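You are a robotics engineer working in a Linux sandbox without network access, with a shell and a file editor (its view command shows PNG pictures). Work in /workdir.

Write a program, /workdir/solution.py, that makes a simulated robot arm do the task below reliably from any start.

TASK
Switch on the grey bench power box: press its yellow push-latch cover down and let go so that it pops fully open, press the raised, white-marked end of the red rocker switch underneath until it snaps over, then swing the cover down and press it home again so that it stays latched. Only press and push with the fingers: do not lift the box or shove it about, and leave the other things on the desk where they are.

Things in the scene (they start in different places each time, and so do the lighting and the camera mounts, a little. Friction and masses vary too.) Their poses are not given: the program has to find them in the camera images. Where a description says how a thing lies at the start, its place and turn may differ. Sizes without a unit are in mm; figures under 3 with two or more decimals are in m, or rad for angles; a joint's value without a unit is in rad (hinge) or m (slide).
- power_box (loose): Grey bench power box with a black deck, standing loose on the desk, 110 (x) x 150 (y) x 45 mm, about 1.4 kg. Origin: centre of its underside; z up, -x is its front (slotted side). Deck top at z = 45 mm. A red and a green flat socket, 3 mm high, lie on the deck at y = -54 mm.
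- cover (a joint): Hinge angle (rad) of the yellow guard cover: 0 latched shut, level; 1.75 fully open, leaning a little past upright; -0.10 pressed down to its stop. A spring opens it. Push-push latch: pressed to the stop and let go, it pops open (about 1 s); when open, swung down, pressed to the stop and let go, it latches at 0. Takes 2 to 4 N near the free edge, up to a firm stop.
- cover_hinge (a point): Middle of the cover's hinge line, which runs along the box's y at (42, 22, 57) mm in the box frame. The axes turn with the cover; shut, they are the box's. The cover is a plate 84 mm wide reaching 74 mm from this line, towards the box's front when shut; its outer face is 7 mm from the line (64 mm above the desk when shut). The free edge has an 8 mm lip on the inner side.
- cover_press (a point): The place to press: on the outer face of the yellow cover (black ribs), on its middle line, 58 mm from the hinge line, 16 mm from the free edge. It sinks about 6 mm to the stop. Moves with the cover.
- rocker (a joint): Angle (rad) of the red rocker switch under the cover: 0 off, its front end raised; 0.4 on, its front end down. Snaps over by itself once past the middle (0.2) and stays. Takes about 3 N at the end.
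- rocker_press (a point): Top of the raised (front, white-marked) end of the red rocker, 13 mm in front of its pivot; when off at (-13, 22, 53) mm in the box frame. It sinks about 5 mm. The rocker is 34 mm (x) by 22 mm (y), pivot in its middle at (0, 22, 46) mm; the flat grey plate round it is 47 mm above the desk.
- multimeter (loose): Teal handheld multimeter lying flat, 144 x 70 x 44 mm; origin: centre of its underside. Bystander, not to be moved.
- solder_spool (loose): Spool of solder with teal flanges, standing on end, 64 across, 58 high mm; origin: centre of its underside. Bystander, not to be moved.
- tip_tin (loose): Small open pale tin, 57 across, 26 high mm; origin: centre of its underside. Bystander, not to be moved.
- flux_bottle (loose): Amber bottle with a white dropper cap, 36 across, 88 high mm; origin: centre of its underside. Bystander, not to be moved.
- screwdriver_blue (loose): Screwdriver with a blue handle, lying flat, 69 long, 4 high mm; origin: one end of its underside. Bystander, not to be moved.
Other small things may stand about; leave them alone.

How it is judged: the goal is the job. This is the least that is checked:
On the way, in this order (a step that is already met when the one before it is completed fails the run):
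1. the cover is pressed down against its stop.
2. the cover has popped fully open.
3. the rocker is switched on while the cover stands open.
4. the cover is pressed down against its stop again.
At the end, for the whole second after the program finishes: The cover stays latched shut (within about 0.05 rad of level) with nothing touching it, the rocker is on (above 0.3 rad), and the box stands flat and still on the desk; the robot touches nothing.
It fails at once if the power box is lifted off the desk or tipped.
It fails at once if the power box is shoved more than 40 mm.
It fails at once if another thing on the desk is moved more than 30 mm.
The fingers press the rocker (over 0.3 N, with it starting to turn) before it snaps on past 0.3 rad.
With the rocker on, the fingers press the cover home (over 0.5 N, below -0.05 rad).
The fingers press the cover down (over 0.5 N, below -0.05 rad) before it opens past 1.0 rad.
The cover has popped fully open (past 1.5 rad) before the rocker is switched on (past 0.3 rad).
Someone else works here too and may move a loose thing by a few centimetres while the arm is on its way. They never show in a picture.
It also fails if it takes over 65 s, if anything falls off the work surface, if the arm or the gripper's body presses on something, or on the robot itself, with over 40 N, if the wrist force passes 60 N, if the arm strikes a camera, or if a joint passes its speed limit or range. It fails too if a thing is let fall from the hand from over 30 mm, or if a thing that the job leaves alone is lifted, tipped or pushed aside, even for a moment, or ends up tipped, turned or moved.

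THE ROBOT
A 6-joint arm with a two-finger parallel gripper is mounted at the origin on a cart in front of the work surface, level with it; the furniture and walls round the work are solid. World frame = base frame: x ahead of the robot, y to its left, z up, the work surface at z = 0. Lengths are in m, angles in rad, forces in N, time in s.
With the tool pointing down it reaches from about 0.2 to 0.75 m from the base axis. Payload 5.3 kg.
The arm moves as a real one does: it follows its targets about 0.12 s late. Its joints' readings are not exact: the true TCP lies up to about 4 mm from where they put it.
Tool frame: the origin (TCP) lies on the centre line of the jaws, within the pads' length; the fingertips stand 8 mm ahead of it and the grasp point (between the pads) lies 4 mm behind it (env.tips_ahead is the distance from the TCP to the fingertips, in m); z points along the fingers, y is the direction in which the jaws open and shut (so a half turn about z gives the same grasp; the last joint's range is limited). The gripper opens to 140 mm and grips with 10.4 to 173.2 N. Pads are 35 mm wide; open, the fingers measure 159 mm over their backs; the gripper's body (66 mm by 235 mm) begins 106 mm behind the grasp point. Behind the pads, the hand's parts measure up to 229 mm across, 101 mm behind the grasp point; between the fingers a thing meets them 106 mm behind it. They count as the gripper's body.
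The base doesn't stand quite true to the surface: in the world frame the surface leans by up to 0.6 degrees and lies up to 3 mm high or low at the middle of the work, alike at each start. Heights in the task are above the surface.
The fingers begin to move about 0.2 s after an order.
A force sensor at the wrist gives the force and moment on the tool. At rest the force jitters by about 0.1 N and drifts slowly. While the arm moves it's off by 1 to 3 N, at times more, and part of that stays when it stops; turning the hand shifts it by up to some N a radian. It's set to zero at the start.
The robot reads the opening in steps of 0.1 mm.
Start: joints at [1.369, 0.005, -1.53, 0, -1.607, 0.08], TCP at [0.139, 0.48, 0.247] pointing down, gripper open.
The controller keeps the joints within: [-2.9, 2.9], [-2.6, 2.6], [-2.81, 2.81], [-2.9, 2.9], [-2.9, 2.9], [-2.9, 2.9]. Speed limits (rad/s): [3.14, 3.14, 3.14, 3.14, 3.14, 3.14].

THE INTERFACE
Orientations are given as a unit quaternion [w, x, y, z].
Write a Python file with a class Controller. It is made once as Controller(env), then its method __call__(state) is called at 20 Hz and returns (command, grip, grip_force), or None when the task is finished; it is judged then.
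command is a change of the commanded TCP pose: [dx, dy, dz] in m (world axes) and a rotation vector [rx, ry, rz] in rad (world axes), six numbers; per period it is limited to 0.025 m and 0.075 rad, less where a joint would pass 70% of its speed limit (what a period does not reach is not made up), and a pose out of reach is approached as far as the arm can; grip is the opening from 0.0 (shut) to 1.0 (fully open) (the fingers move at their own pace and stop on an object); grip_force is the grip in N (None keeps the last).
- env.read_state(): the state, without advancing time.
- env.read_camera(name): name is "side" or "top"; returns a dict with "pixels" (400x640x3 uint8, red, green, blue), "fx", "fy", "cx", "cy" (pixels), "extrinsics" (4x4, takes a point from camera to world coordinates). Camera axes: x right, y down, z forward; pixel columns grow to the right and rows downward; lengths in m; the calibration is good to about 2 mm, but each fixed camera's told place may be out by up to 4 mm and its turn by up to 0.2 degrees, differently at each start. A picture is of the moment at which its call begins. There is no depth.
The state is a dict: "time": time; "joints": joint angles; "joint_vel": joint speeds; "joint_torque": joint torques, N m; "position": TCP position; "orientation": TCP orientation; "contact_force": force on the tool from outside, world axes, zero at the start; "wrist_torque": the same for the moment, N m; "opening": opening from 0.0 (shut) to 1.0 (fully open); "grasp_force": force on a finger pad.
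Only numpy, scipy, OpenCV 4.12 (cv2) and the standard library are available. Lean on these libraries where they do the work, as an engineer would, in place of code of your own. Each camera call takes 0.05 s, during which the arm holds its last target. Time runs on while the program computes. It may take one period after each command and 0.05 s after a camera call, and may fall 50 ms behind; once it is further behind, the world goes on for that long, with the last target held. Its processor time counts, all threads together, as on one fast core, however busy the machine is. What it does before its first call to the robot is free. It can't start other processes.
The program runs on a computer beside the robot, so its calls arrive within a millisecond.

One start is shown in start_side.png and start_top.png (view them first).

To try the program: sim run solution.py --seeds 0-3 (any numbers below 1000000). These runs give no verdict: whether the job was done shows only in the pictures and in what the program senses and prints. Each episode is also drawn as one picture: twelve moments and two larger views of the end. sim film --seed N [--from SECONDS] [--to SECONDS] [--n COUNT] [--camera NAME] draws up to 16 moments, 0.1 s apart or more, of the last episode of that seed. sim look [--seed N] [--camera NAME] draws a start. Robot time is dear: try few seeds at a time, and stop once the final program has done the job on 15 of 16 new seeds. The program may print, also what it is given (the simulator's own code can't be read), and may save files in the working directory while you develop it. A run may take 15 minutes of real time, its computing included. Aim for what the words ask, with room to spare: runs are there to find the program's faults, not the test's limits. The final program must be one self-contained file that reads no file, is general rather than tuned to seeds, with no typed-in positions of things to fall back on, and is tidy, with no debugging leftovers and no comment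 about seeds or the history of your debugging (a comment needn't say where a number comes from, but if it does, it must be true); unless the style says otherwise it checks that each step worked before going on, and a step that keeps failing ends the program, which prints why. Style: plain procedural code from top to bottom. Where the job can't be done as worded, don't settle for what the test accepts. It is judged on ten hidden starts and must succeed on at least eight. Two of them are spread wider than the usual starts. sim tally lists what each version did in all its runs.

View /workdir/start_side.png

View /workdir/start_top.png

```bash
cd /workdir; ls -la; sim --help; sim run --help; sim look --help; sim film --help; nproc; python3 -c "import cv2,scipy,numpy;print(cv2.__version__)"
```

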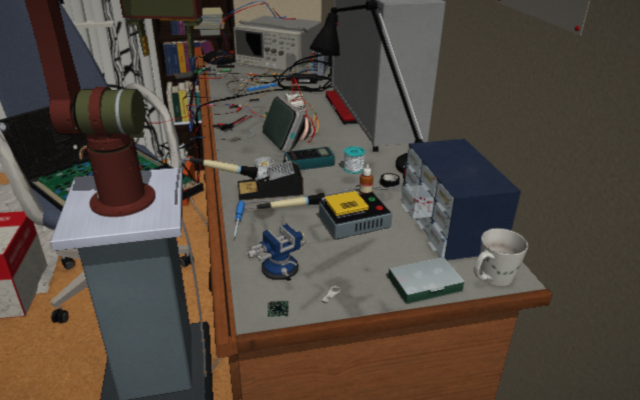

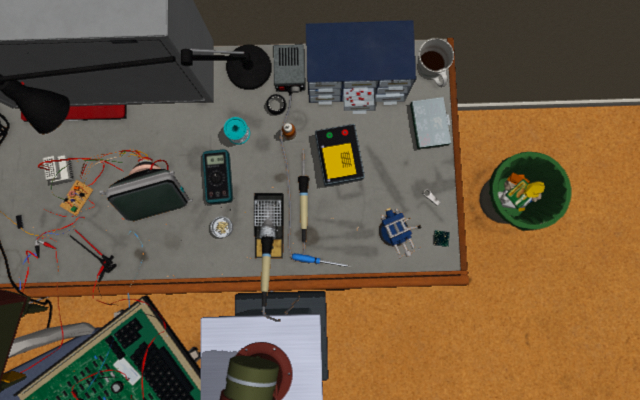

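```text
total 692
drwxr-xr-x  3 agent agent   4096 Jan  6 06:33 .
drwxr-xr-x 23 root  root    4096 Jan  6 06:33 ..
drwxr-xr-x  2 agent agent   4096 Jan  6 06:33 pics
-rw-r--r--  1 agent agent 326533 Jan  1  1970 start_side.png
-rw-r--r--  1 agent agent 368308 Jan  1  1970 start_top.png
usage: sim [-h] {run,look,film,tally} ...

positional arguments:
  {run,look,film,tally}

options:
  -h, --help            show this help message and exit
usage: sim run [-h] [--seeds SEEDS] [--film] program

positional arguments:
  program

options:
  -h, --help     show this help message and exit
  --seeds SEEDS
  --film
usage: sim look [-h] [--seed SEED] [--camera CAMERA]

options:
  -h, --help       show this help message and exit
  --seed SEED
  --camera CAMERA
usage: sim film [-h] [--seed SEED] [--from START] [--to STOP] [--n N]
                [--camera CAMERA]

options:
  -h, --help       show this help message and exit
  --seed SEED
  --from START
  --to STOP
  --n N
  --camera CAMERA
4
4.12.0
```

```bash
cd /workdir; mkdir -p data; cat > grab.py <<'E'
import numpy as np, pickle, time, os
class Controller:
    def __init__(s, env):
        s.env=env
        d={n:env.read_camera(n) for n in ("side","top")}
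        d['b']={n:env.read_camera(n) for n in ("side","top")}
        d['state']=env.read_state()
        k=len(os.listdir('/workdir/data'))
        pickle.dump(d,open('/workdir/data/s%d_%d.pkl'%(k,int(d['top']['pixels'].sum())),'wb'))
        np.set_printoptions(precision=4,suppress=True)
        for n in ("side","top"): print({k:v for k,v in d[n].items() if k!='pixels'})
        print(d['state'], env.tips_ahead, [a for a in dir(env) if a[0]!='_'])
    def __call__(s,st): return None
E
sim run grab.py --seeds 0-1; ls data pics; for i in 2 3 4 5; do sim look --seed $i; done; ls pics
```

```text
seed 0: ran (1.5 s)
  peaks (forces smoothed over 0.04 s; joint_speed as a share of its limit): {'wrist_N': 0.05, 'joint_speed': 0.0}
  printed:
    {'fx': 525.6742180836629, 'fy': 525.6742180836629, 'cx': 315.1004258974403, 'cy': 186.29160543346657, 'extrinsics': array([[ 0.975 , -0.1314,  0.179 ,  0.2263],
           [-0.2208, -0.4882,  0.8444, -1.2811],
           [-0.0236, -0.8628, -0.505 ,  0.7336],
           [ 0.    ,  0.    ,  0.    ,  1.    ]])}
    {'fx': 511.0464282138622, 'fy': 511.0464282138622, 'cx': 318.2137937440352, 'cy': 199.2866437310713, 'extrinsics': array([[ 0.0041, -0.9917,  0.1282,  0.3087],
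           [-1.    , -0.0041, -0.0001, -0.1505],
           [ 0.0006, -0.1282, -0.9918,  1.3741],
           [ 0.    ,  0.    ,  0.    ,  1.    ]])}
    {'time': 0.2, 'joints': array([ 1.3692,  0.0056, -1.5302,  0.0002, -1.6067,  0.0802]), 'joint_vel': array([ 0.0004,  0.0002, -0.0002,  0.0001, -0.0002,  0.0012]), 'joint_torque': array([ -0.1293, -33.1404,  28.3485,  -1.6664,  -0.008 ,  -0.0109]), 'position': array([0.1389, 0.4801, 0.246 ]), 'orientation': array([ 0.0003,  0.7994,  0.6008, -0.0004]), 'contact_force': array([-0.0983, -0.0385, -0.1397]), 'wrist_torque': array([-0.0076, -0.0001,  0.0151]), 'grasp_force': 0.0, 'opening': 1.000327868852459} 0.008 ['IKError', 'read_camera', 'read_state', 'tips_ahead']
seed 1: ran (1.5 s)
  peaks (forces smoothed over 0.04 s; joint_speed as a share of its limit): {'wrist_N': 0.05, 'joint_speed': 0.0}
  printed:
    {'fx': 525.6742180836629, 'fy': 525.6742180836629, 'cx': 315.1004258974403, 'cy': 186.29160543346657, 'extrinsics': array([[ 0.9791, -0.1193,  0.1648,  0.2439],
           [-0.203 , -0.5194,  0.8301, -1.2759],
           [-0.0135, -0.8462, -0.5327,  0.7565],
           [ 0.    ,  0.    ,  0.    ,  1.    ]])}
    {'fx': 511.0464282138622, 'fy': 511.0464282138622, 'cx': 318.2137937440352, 'cy': 199.2866437310713, 'extrinsics': array([[-0.0193, -0.9944,  0.1036,  0.311 ],
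           [-0.9998,  0.0187, -0.0064, -0.1619],
           [ 0.0045, -0.1037, -0.9946,  1.3712],
           [ 0.    ,  0.    ,  0.    ,  1.    ]])}
    {'time': 0.2, 'joints': array([ 1.3692,  0.0056, -1.5302,  0.0002, -1.6067,  0.0802]), 'joint_vel': array([-0.0001,  0.0002,  0.0001, -0.0006,  0.    ,  0.0005]), 'joint_torque': array([ -0.1248, -33.1593,  28.3485,  -1.6713,  -0.0102,  -0.0122]), 'position': array([0.1389, 0.48  , 0.246 ]), 'orientation': array([ 0.0003,  0.7994,  0.6008, -0.0004]), 'contact_force': array([-0.0485, -0.0403, -0.1185]), 'wrist_torque': array([ 0.0003, -0.0016,  0.0021]), 'grasp_force': 0.0, 'opening': 1.000327868852459} 0.008 ['IKError', 'read_camera', 'read_state', 'tips_ahead']
2 run
data:
s0_69770759.pkl
s1_75199296.pkl

pics:
picture: /workdir/pics/look_1.png
picture: /workdir/pics/look_2.png
picture: /workdir/pics/look_3.png
picture: /workdir/pics/look_4.png
look_1.png
look_2.png
look_3.png
look_4.png
```

```bash
cd /workdir; python3 -c "
import cv2,glob,pickle,numpy as np
for f in sorted(glob.glob('pics/look*')): print(cv2.imread(f).shape)
r=[]
for f in sorted(glob.glob('data/*')):
    d=pickle.load(open(f,'rb'))
    print(np.std(d['top']['pixels'].astype(float)-d['b']['top']['pixels']))
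    row=[]
    for n in ('top','side'):
        im=d[n]['pixels'][:,:,::-1]
        h=cv2.cvtColor(im,cv2.COLOR_BGR2HSV); m=cv2.inRange(h,(20,180,150),(32,255,255))
        k,l,s,c=cv2.connectedComponentsWithStats(m); i=1+s[1:,4].argmax(); x,y=c[i].astype(int)
        row.append(cv2.resize(im[y-45:y+45,x-55:x+55],None,fx=7,fy=7,interpolation=cv2.INTER_NEAREST))
    r.append(np.hstack(row))
cv2.imwrite('z.png',np.vstack(r))
cv2.imwrite('z2.png',np.vstack([cv2.imread(f) for f in sorted(glob.glob('pics/look*'))]))
"
```

View /workdir/z.png

View /workdir/z2.png

```text
(400, 640, 3)
(400, 640, 3)
(400, 640, 3)
(400, 640, 3)
1.3646912258996384
1.3258002155476354
```

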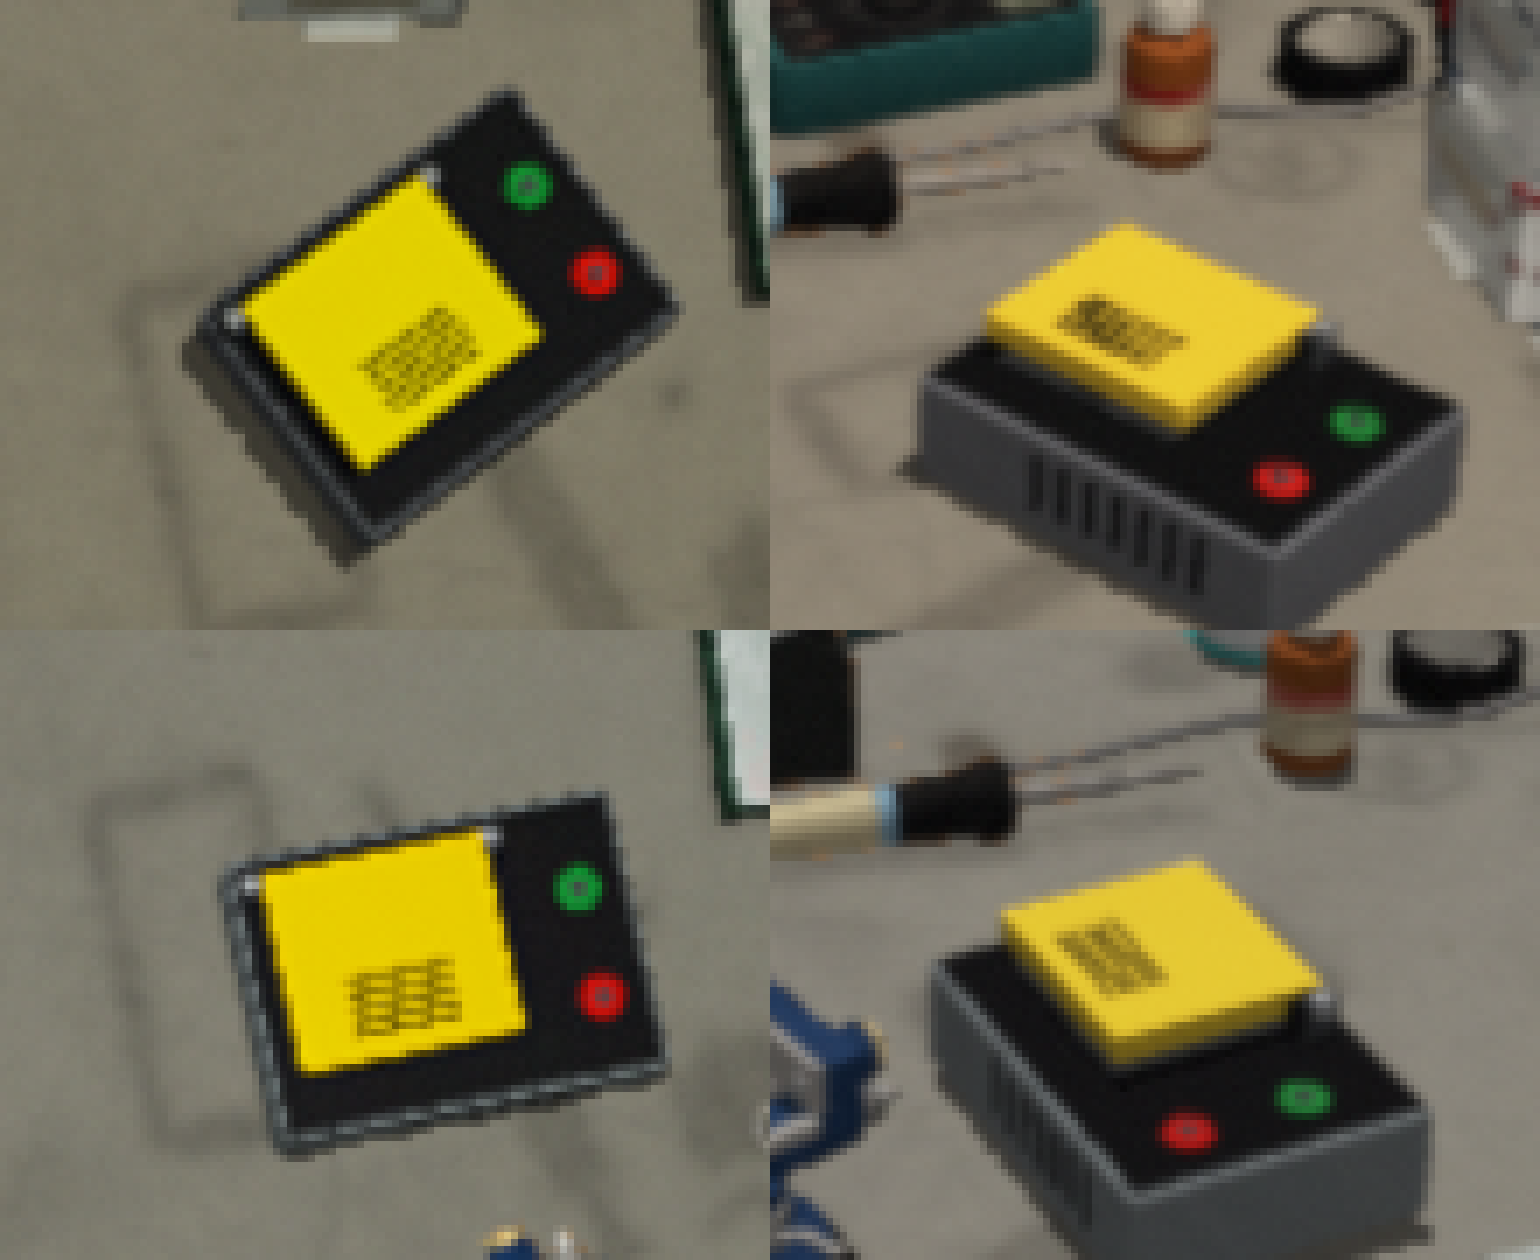

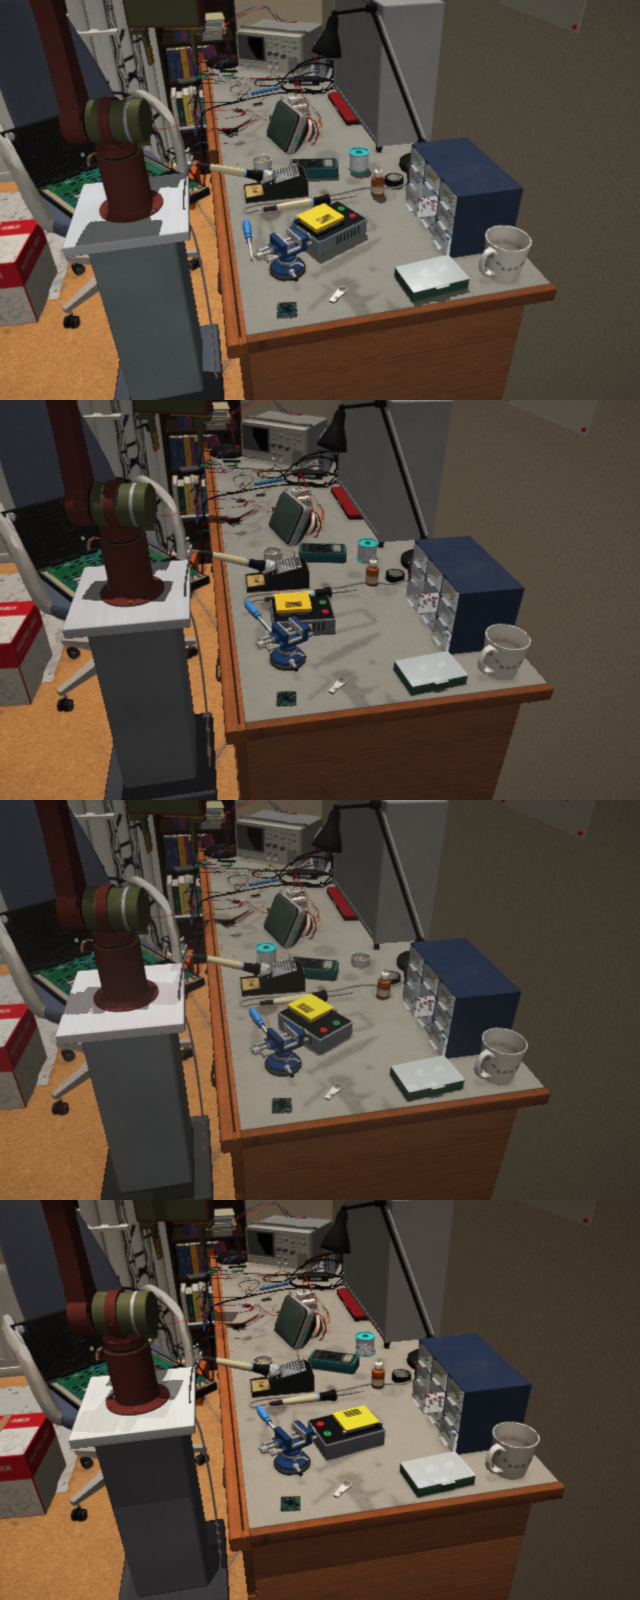

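```bash
cd /workdir; rm pics/*; for i in $(seq 2 31); do sim look --seed $i --camera top >/dev/null; done; ls pics | head -40; python3 -c "
import cv2,glob,numpy as np,re
fs=sorted(glob.glob('pics/look*'),key=lambda f:int(re.findall(r'\d+',f)[0]))
ims=[cv2.resize(cv2.imread(f)[30:300,230:480],None,fx=1.2,fy=1.2) for f in fs]
cv2.imwrite('z2.png',np.vstack([np.hstack(ims[i:i+6]) for i in range(0,30,6)]))
"
```

View /workdir/z2.png

```text
look_10.png
look_11.png
look_12.png
look_13.png
look_14.png
look_15.png
look_16.png
look_17.png
look_18.png
look_19.png
look_20.png
look_21.png
look_22.png
look_23.png
look_24.png
look_25.png
look_26.png
look_27.png
look_28.png
look_29.png
look_30.png
look_31.png
look_32.png
look_33.png
look_34.png
look_5.png
look_6.png
look_7.png
look_8.png
look_9.png
```

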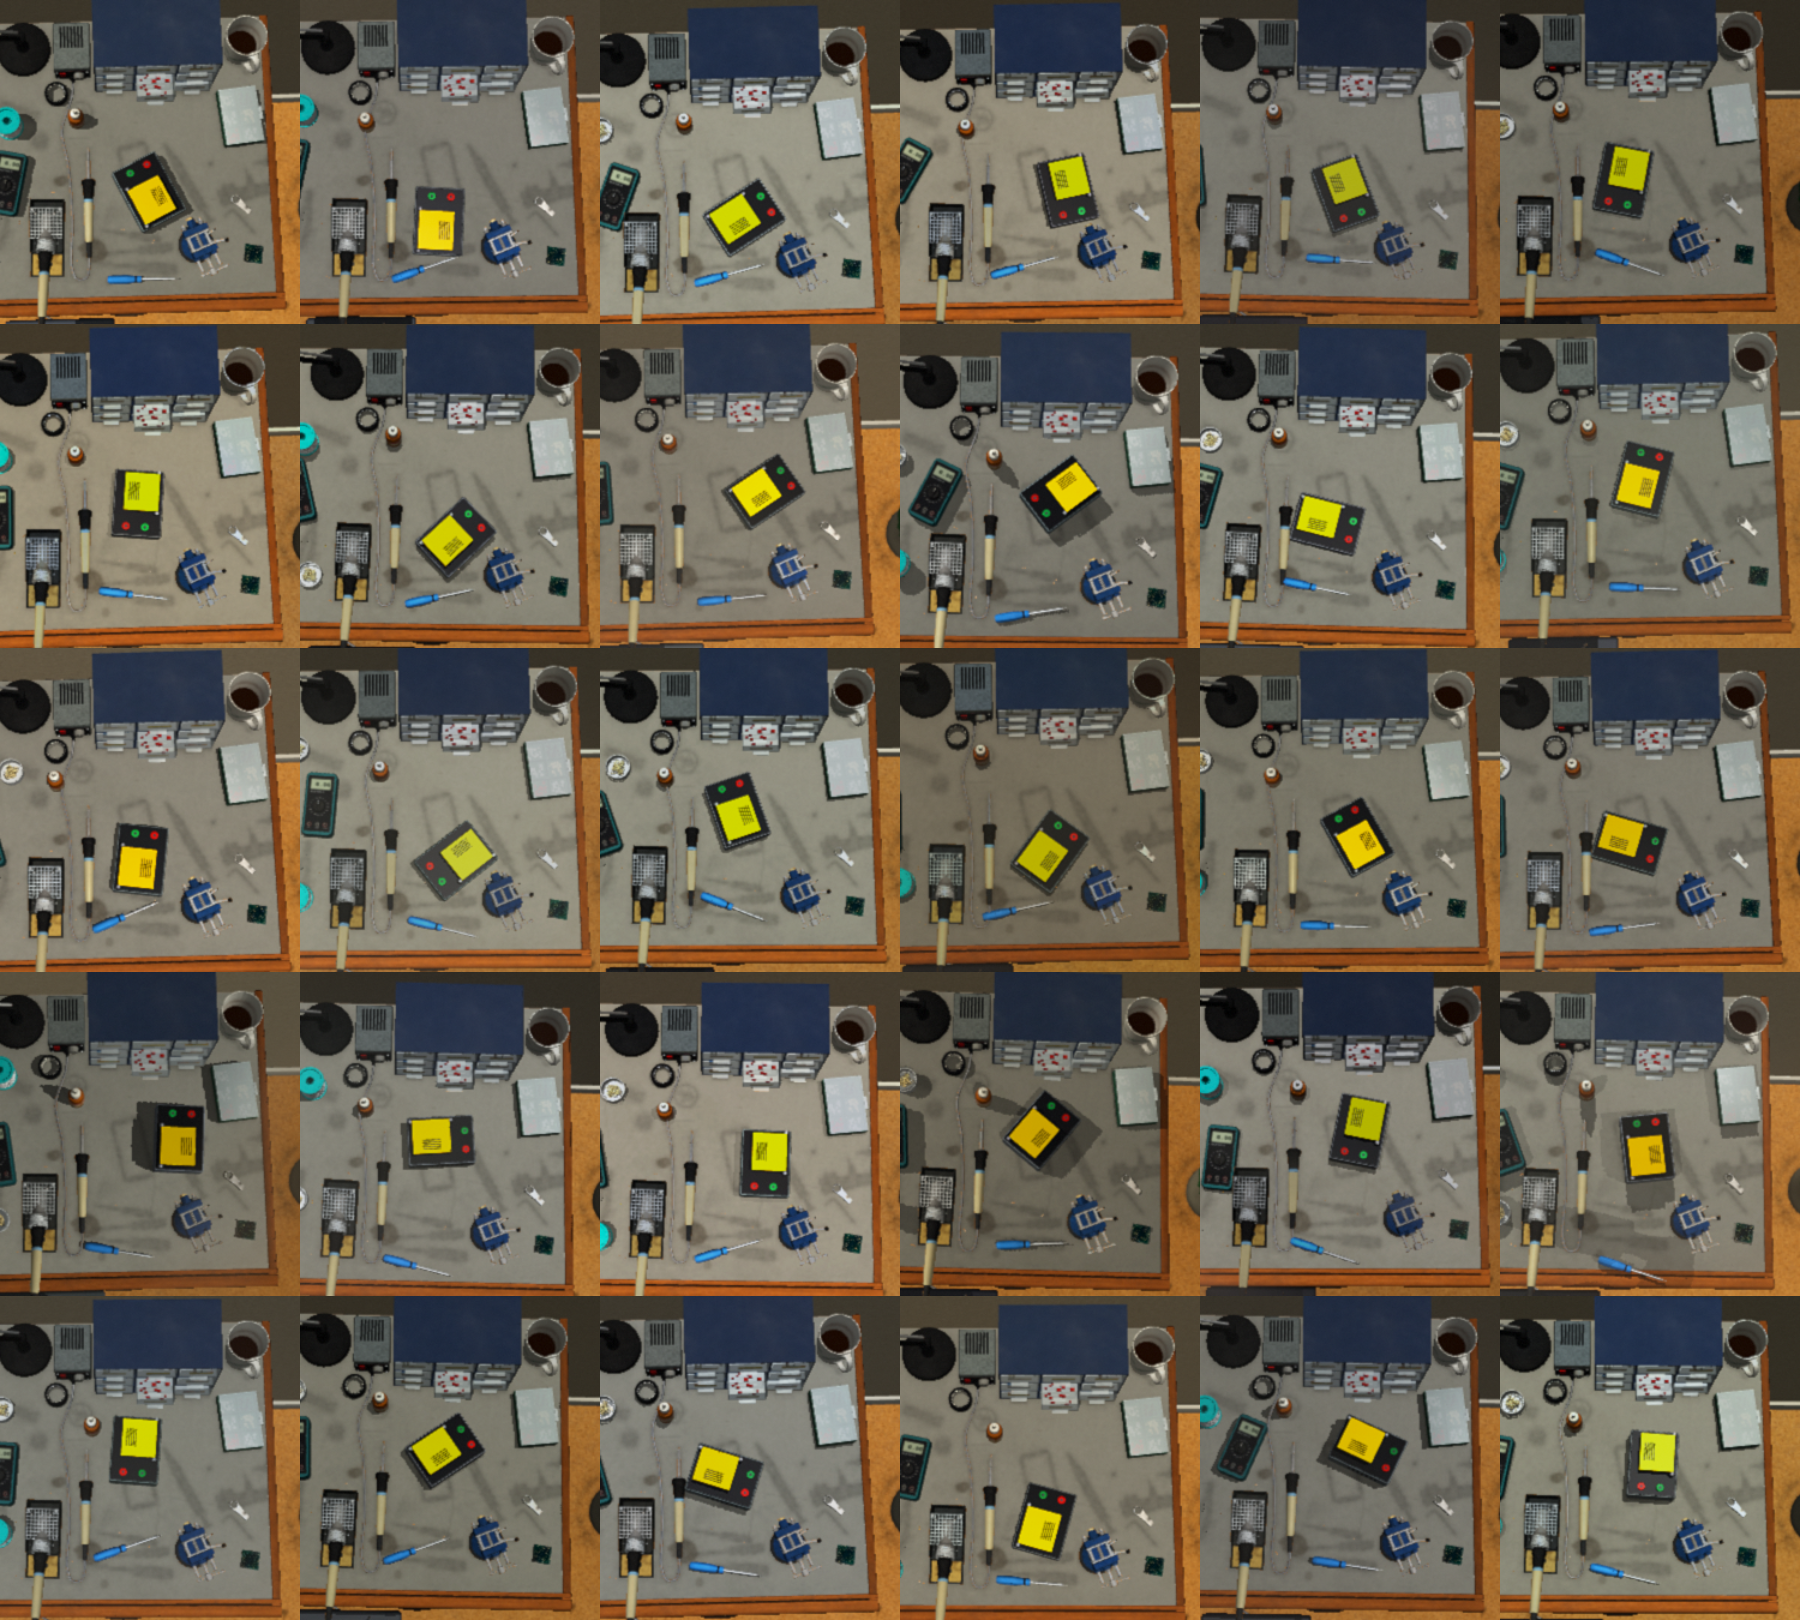

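```bash
cd /workdir; python3 -c "
import cv2,glob,pickle,numpy as np
d=pickle.load(open(sorted(glob.glob('data/*'))[0],'rb'))
cv2.imwrite('z.png',cv2.resize(d['top']['pixels'][:,:,::-1],None,fx=3,fy=3,interpolation=cv2.INTER_CUBIC))
cv2.imwrite('z2.png',cv2.resize(d['side']['pixels'][:,:,::-1],None,fx=3,fy=3,interpolation=cv2.INTER_CUBIC))
"
```

View /workdir/z.png

View /workdir/z2.png

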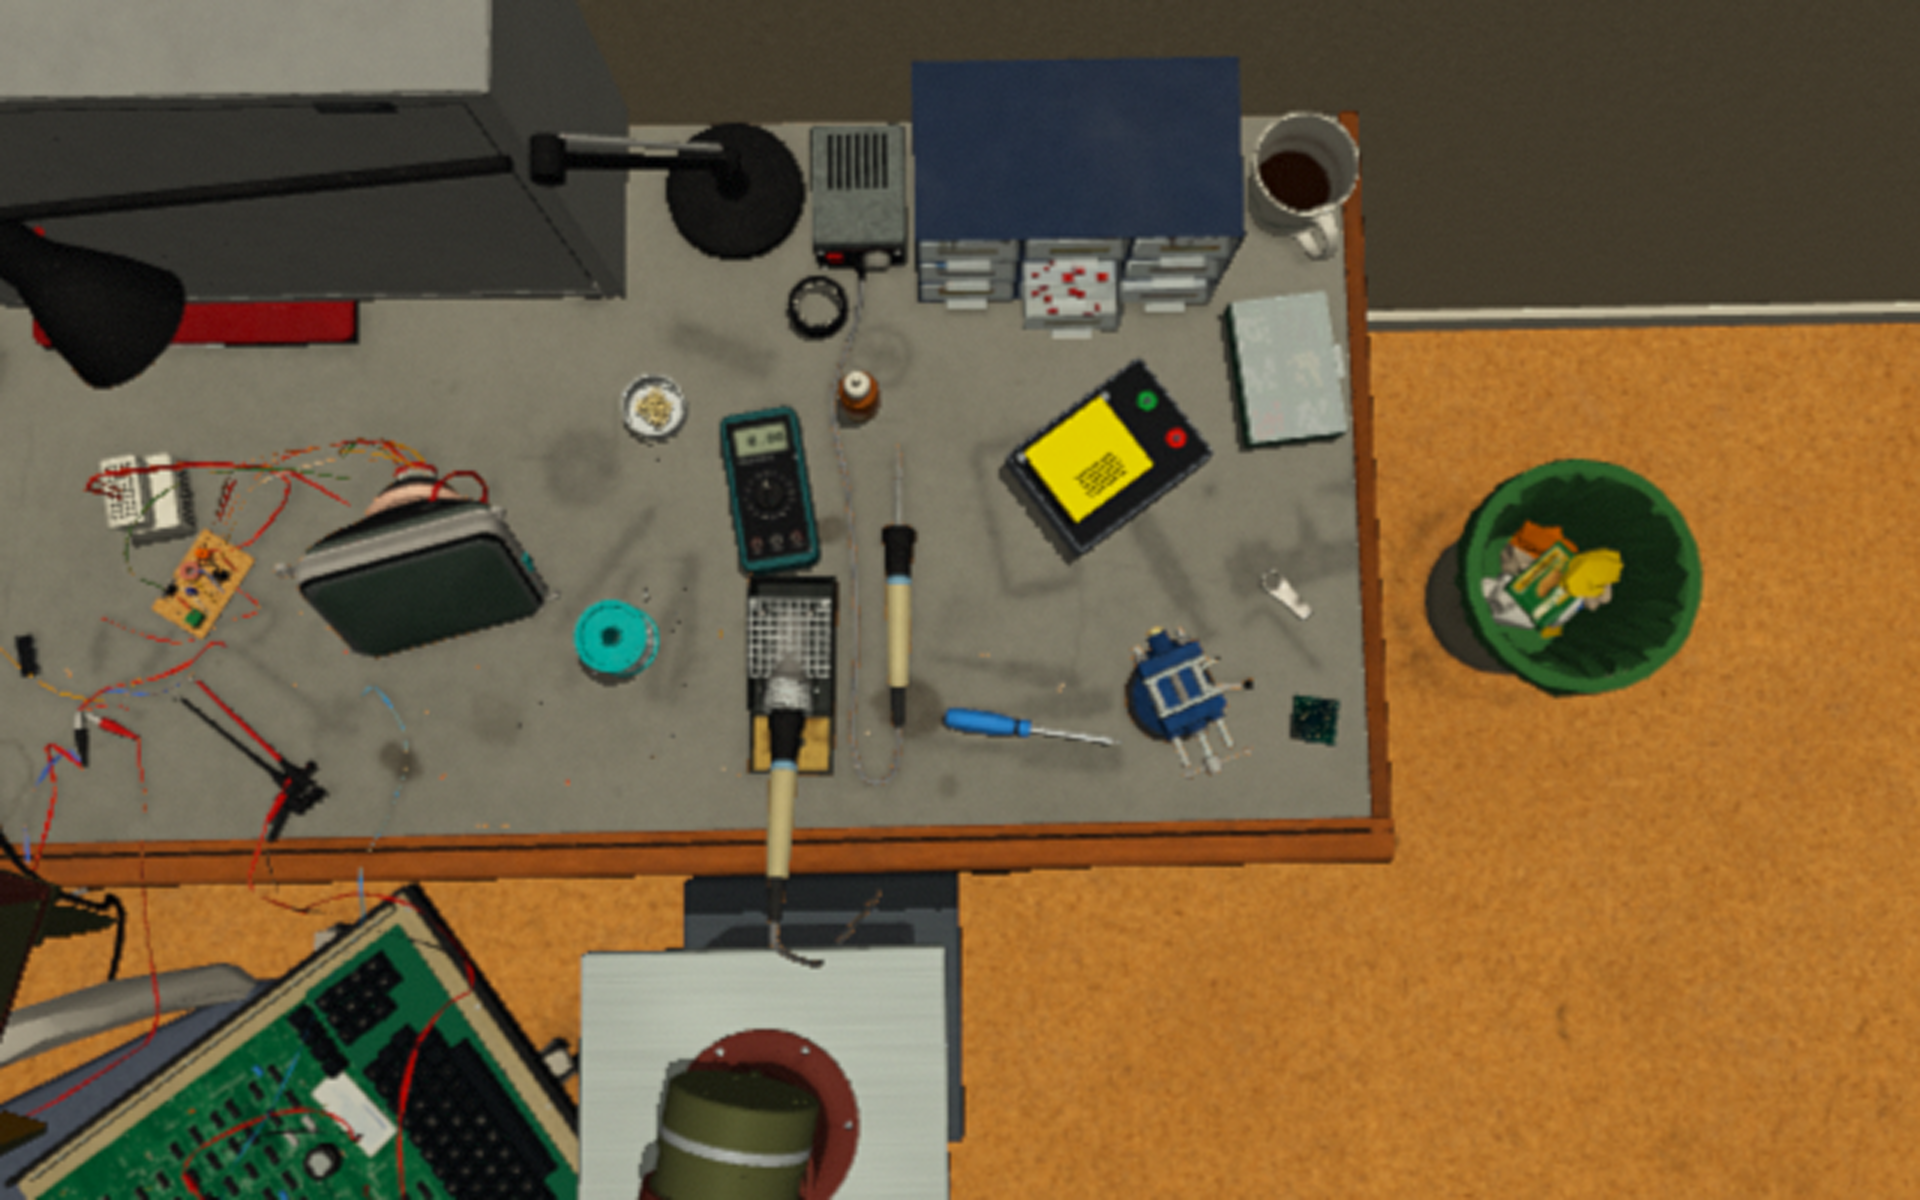

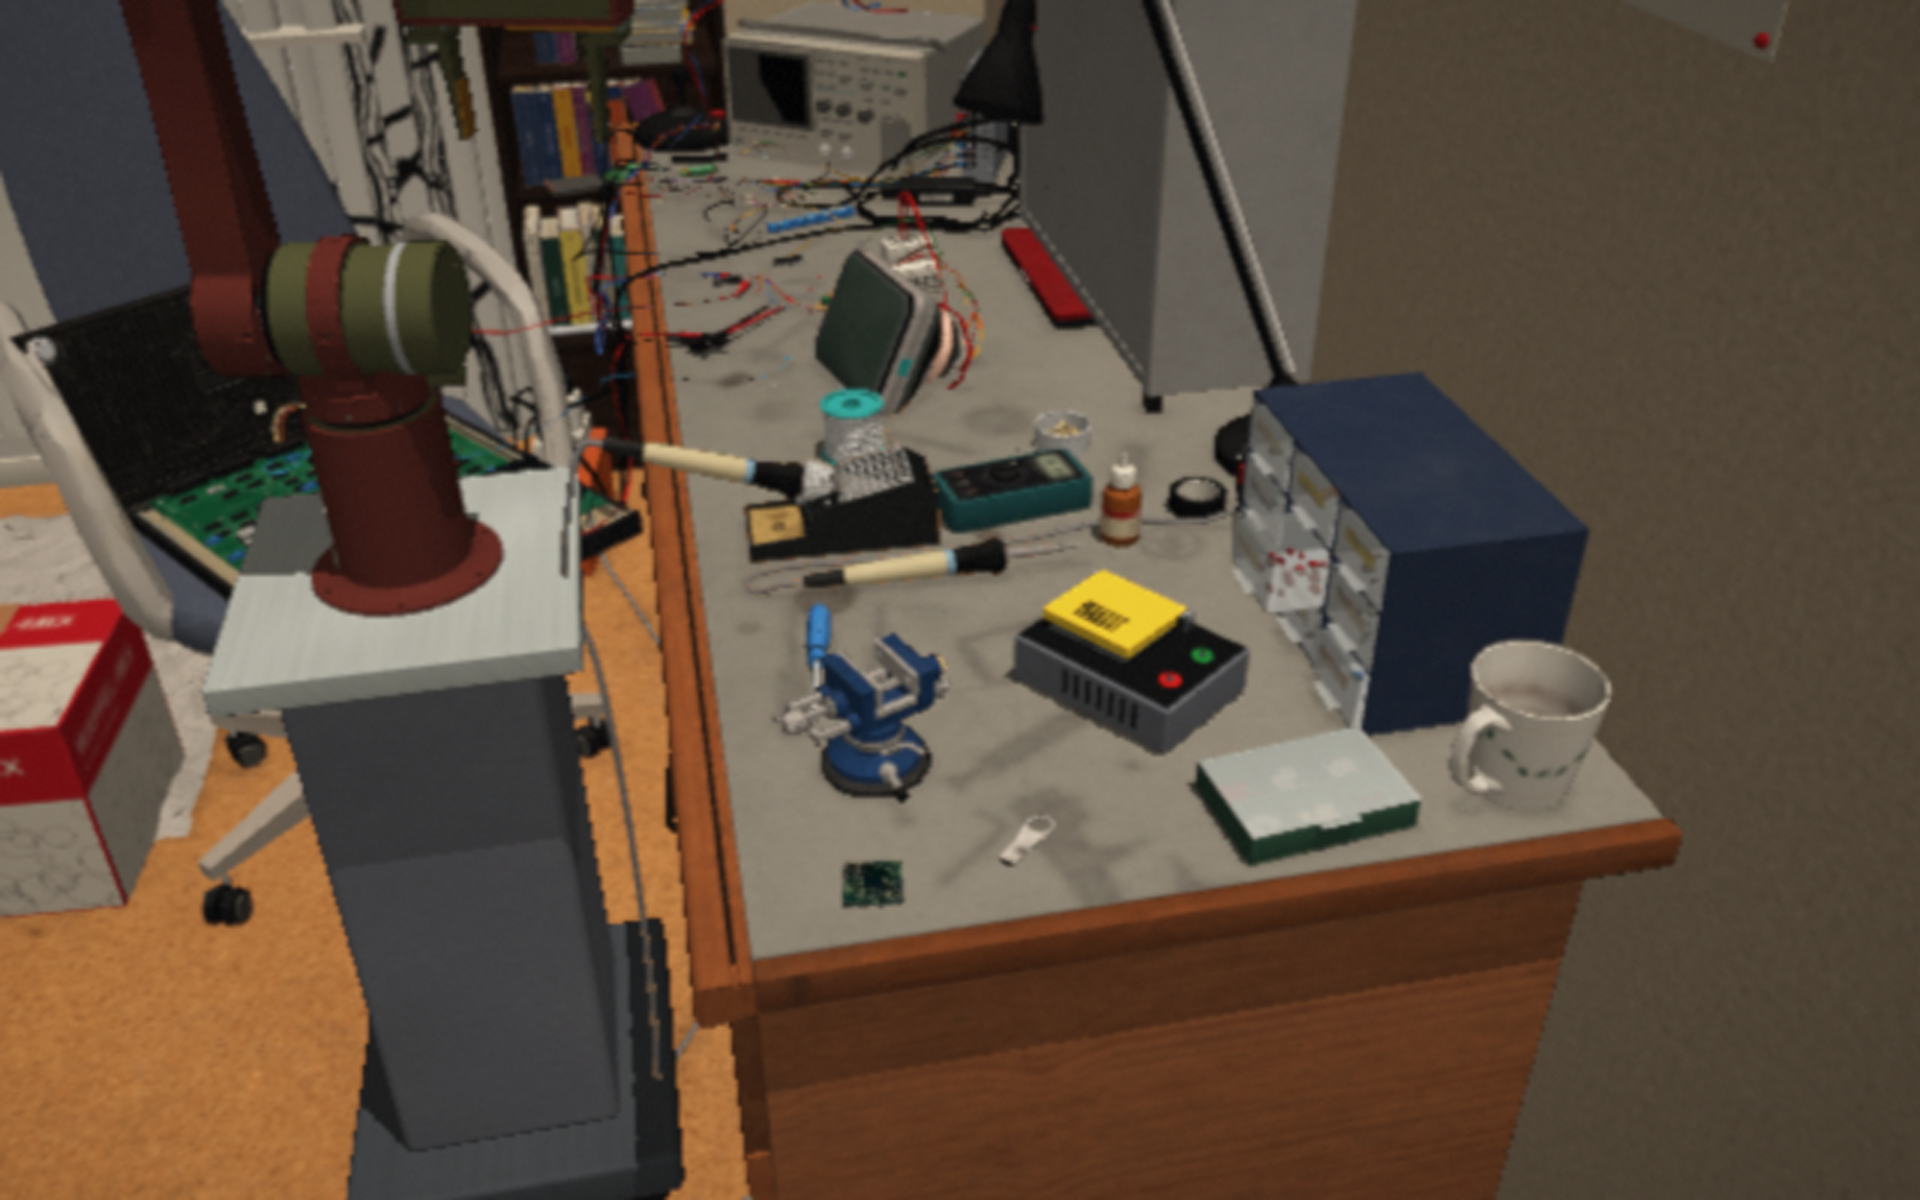

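```bash
cd /workdir; cat > tri.py <<'E'
import cv2,glob,pickle,numpy as np
np.set_printoptions(precision=4,suppress=True)
d=pickle.load(open(sorted(glob.glob('data/*'))[0],'rb'))
def P(c): return np.array([[c['fx'],0,c['cx']],[0,c['fy'],c['cy']],[0,0,1]])@np.linalg.inv(c['extrinsics'])[:3]
for n,a,b in [('cabFR',(1245,234),(1392,552)),('cabFL',(917,238),(1256,392)),('drawer',(1118,260),(1268,610)),('vice',(1185,645),(893,638)),('iron',(775,930),(585,440)),('lamp',(110,330),(1000,112)),('crt',(490,535),(908,290)),('green',(1147,401),(1202,655)),('red',(1176,438),(1170,680)),('cov',(1153,463),(1130,643)),('cov',(1078,523),(1044,607)),('cov',(1023,455),(1106,570)),('cov',(1102,393),(1187,608))]:
    X=cv2.triangulatePoints(P(d['top']),P(d['side']),(np.array(a,float)-1)/3,(np.array(b,float)-1)/3).ravel(); print(n,X[:3]/X[3])
E
python3 tri.py
```

```text
cabFR [ 0.7338 -0.4117  0.1626]
cabFL [ 0.7358 -0.1447  0.1603]
drawer [ 0.7185 -0.3136  0.0606]
vice [ 0.3933 -0.3582  0.1071]
iron [ 0.1757 -0.0198  0.1184]
lamp [0.6545 0.4693 0.2293]
crt [0.5012 0.2078 0.134 ]
green [ 0.6254 -0.3437  0.0429]
red [ 0.5916 -0.3682  0.0423]
cov [ 0.566  -0.3443  0.064 ]
cov [ 0.5157 -0.2781  0.061 ]
cov [ 0.5786 -0.2326  0.0578]
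cov [ 0.628  -0.3021  0.0593]
```

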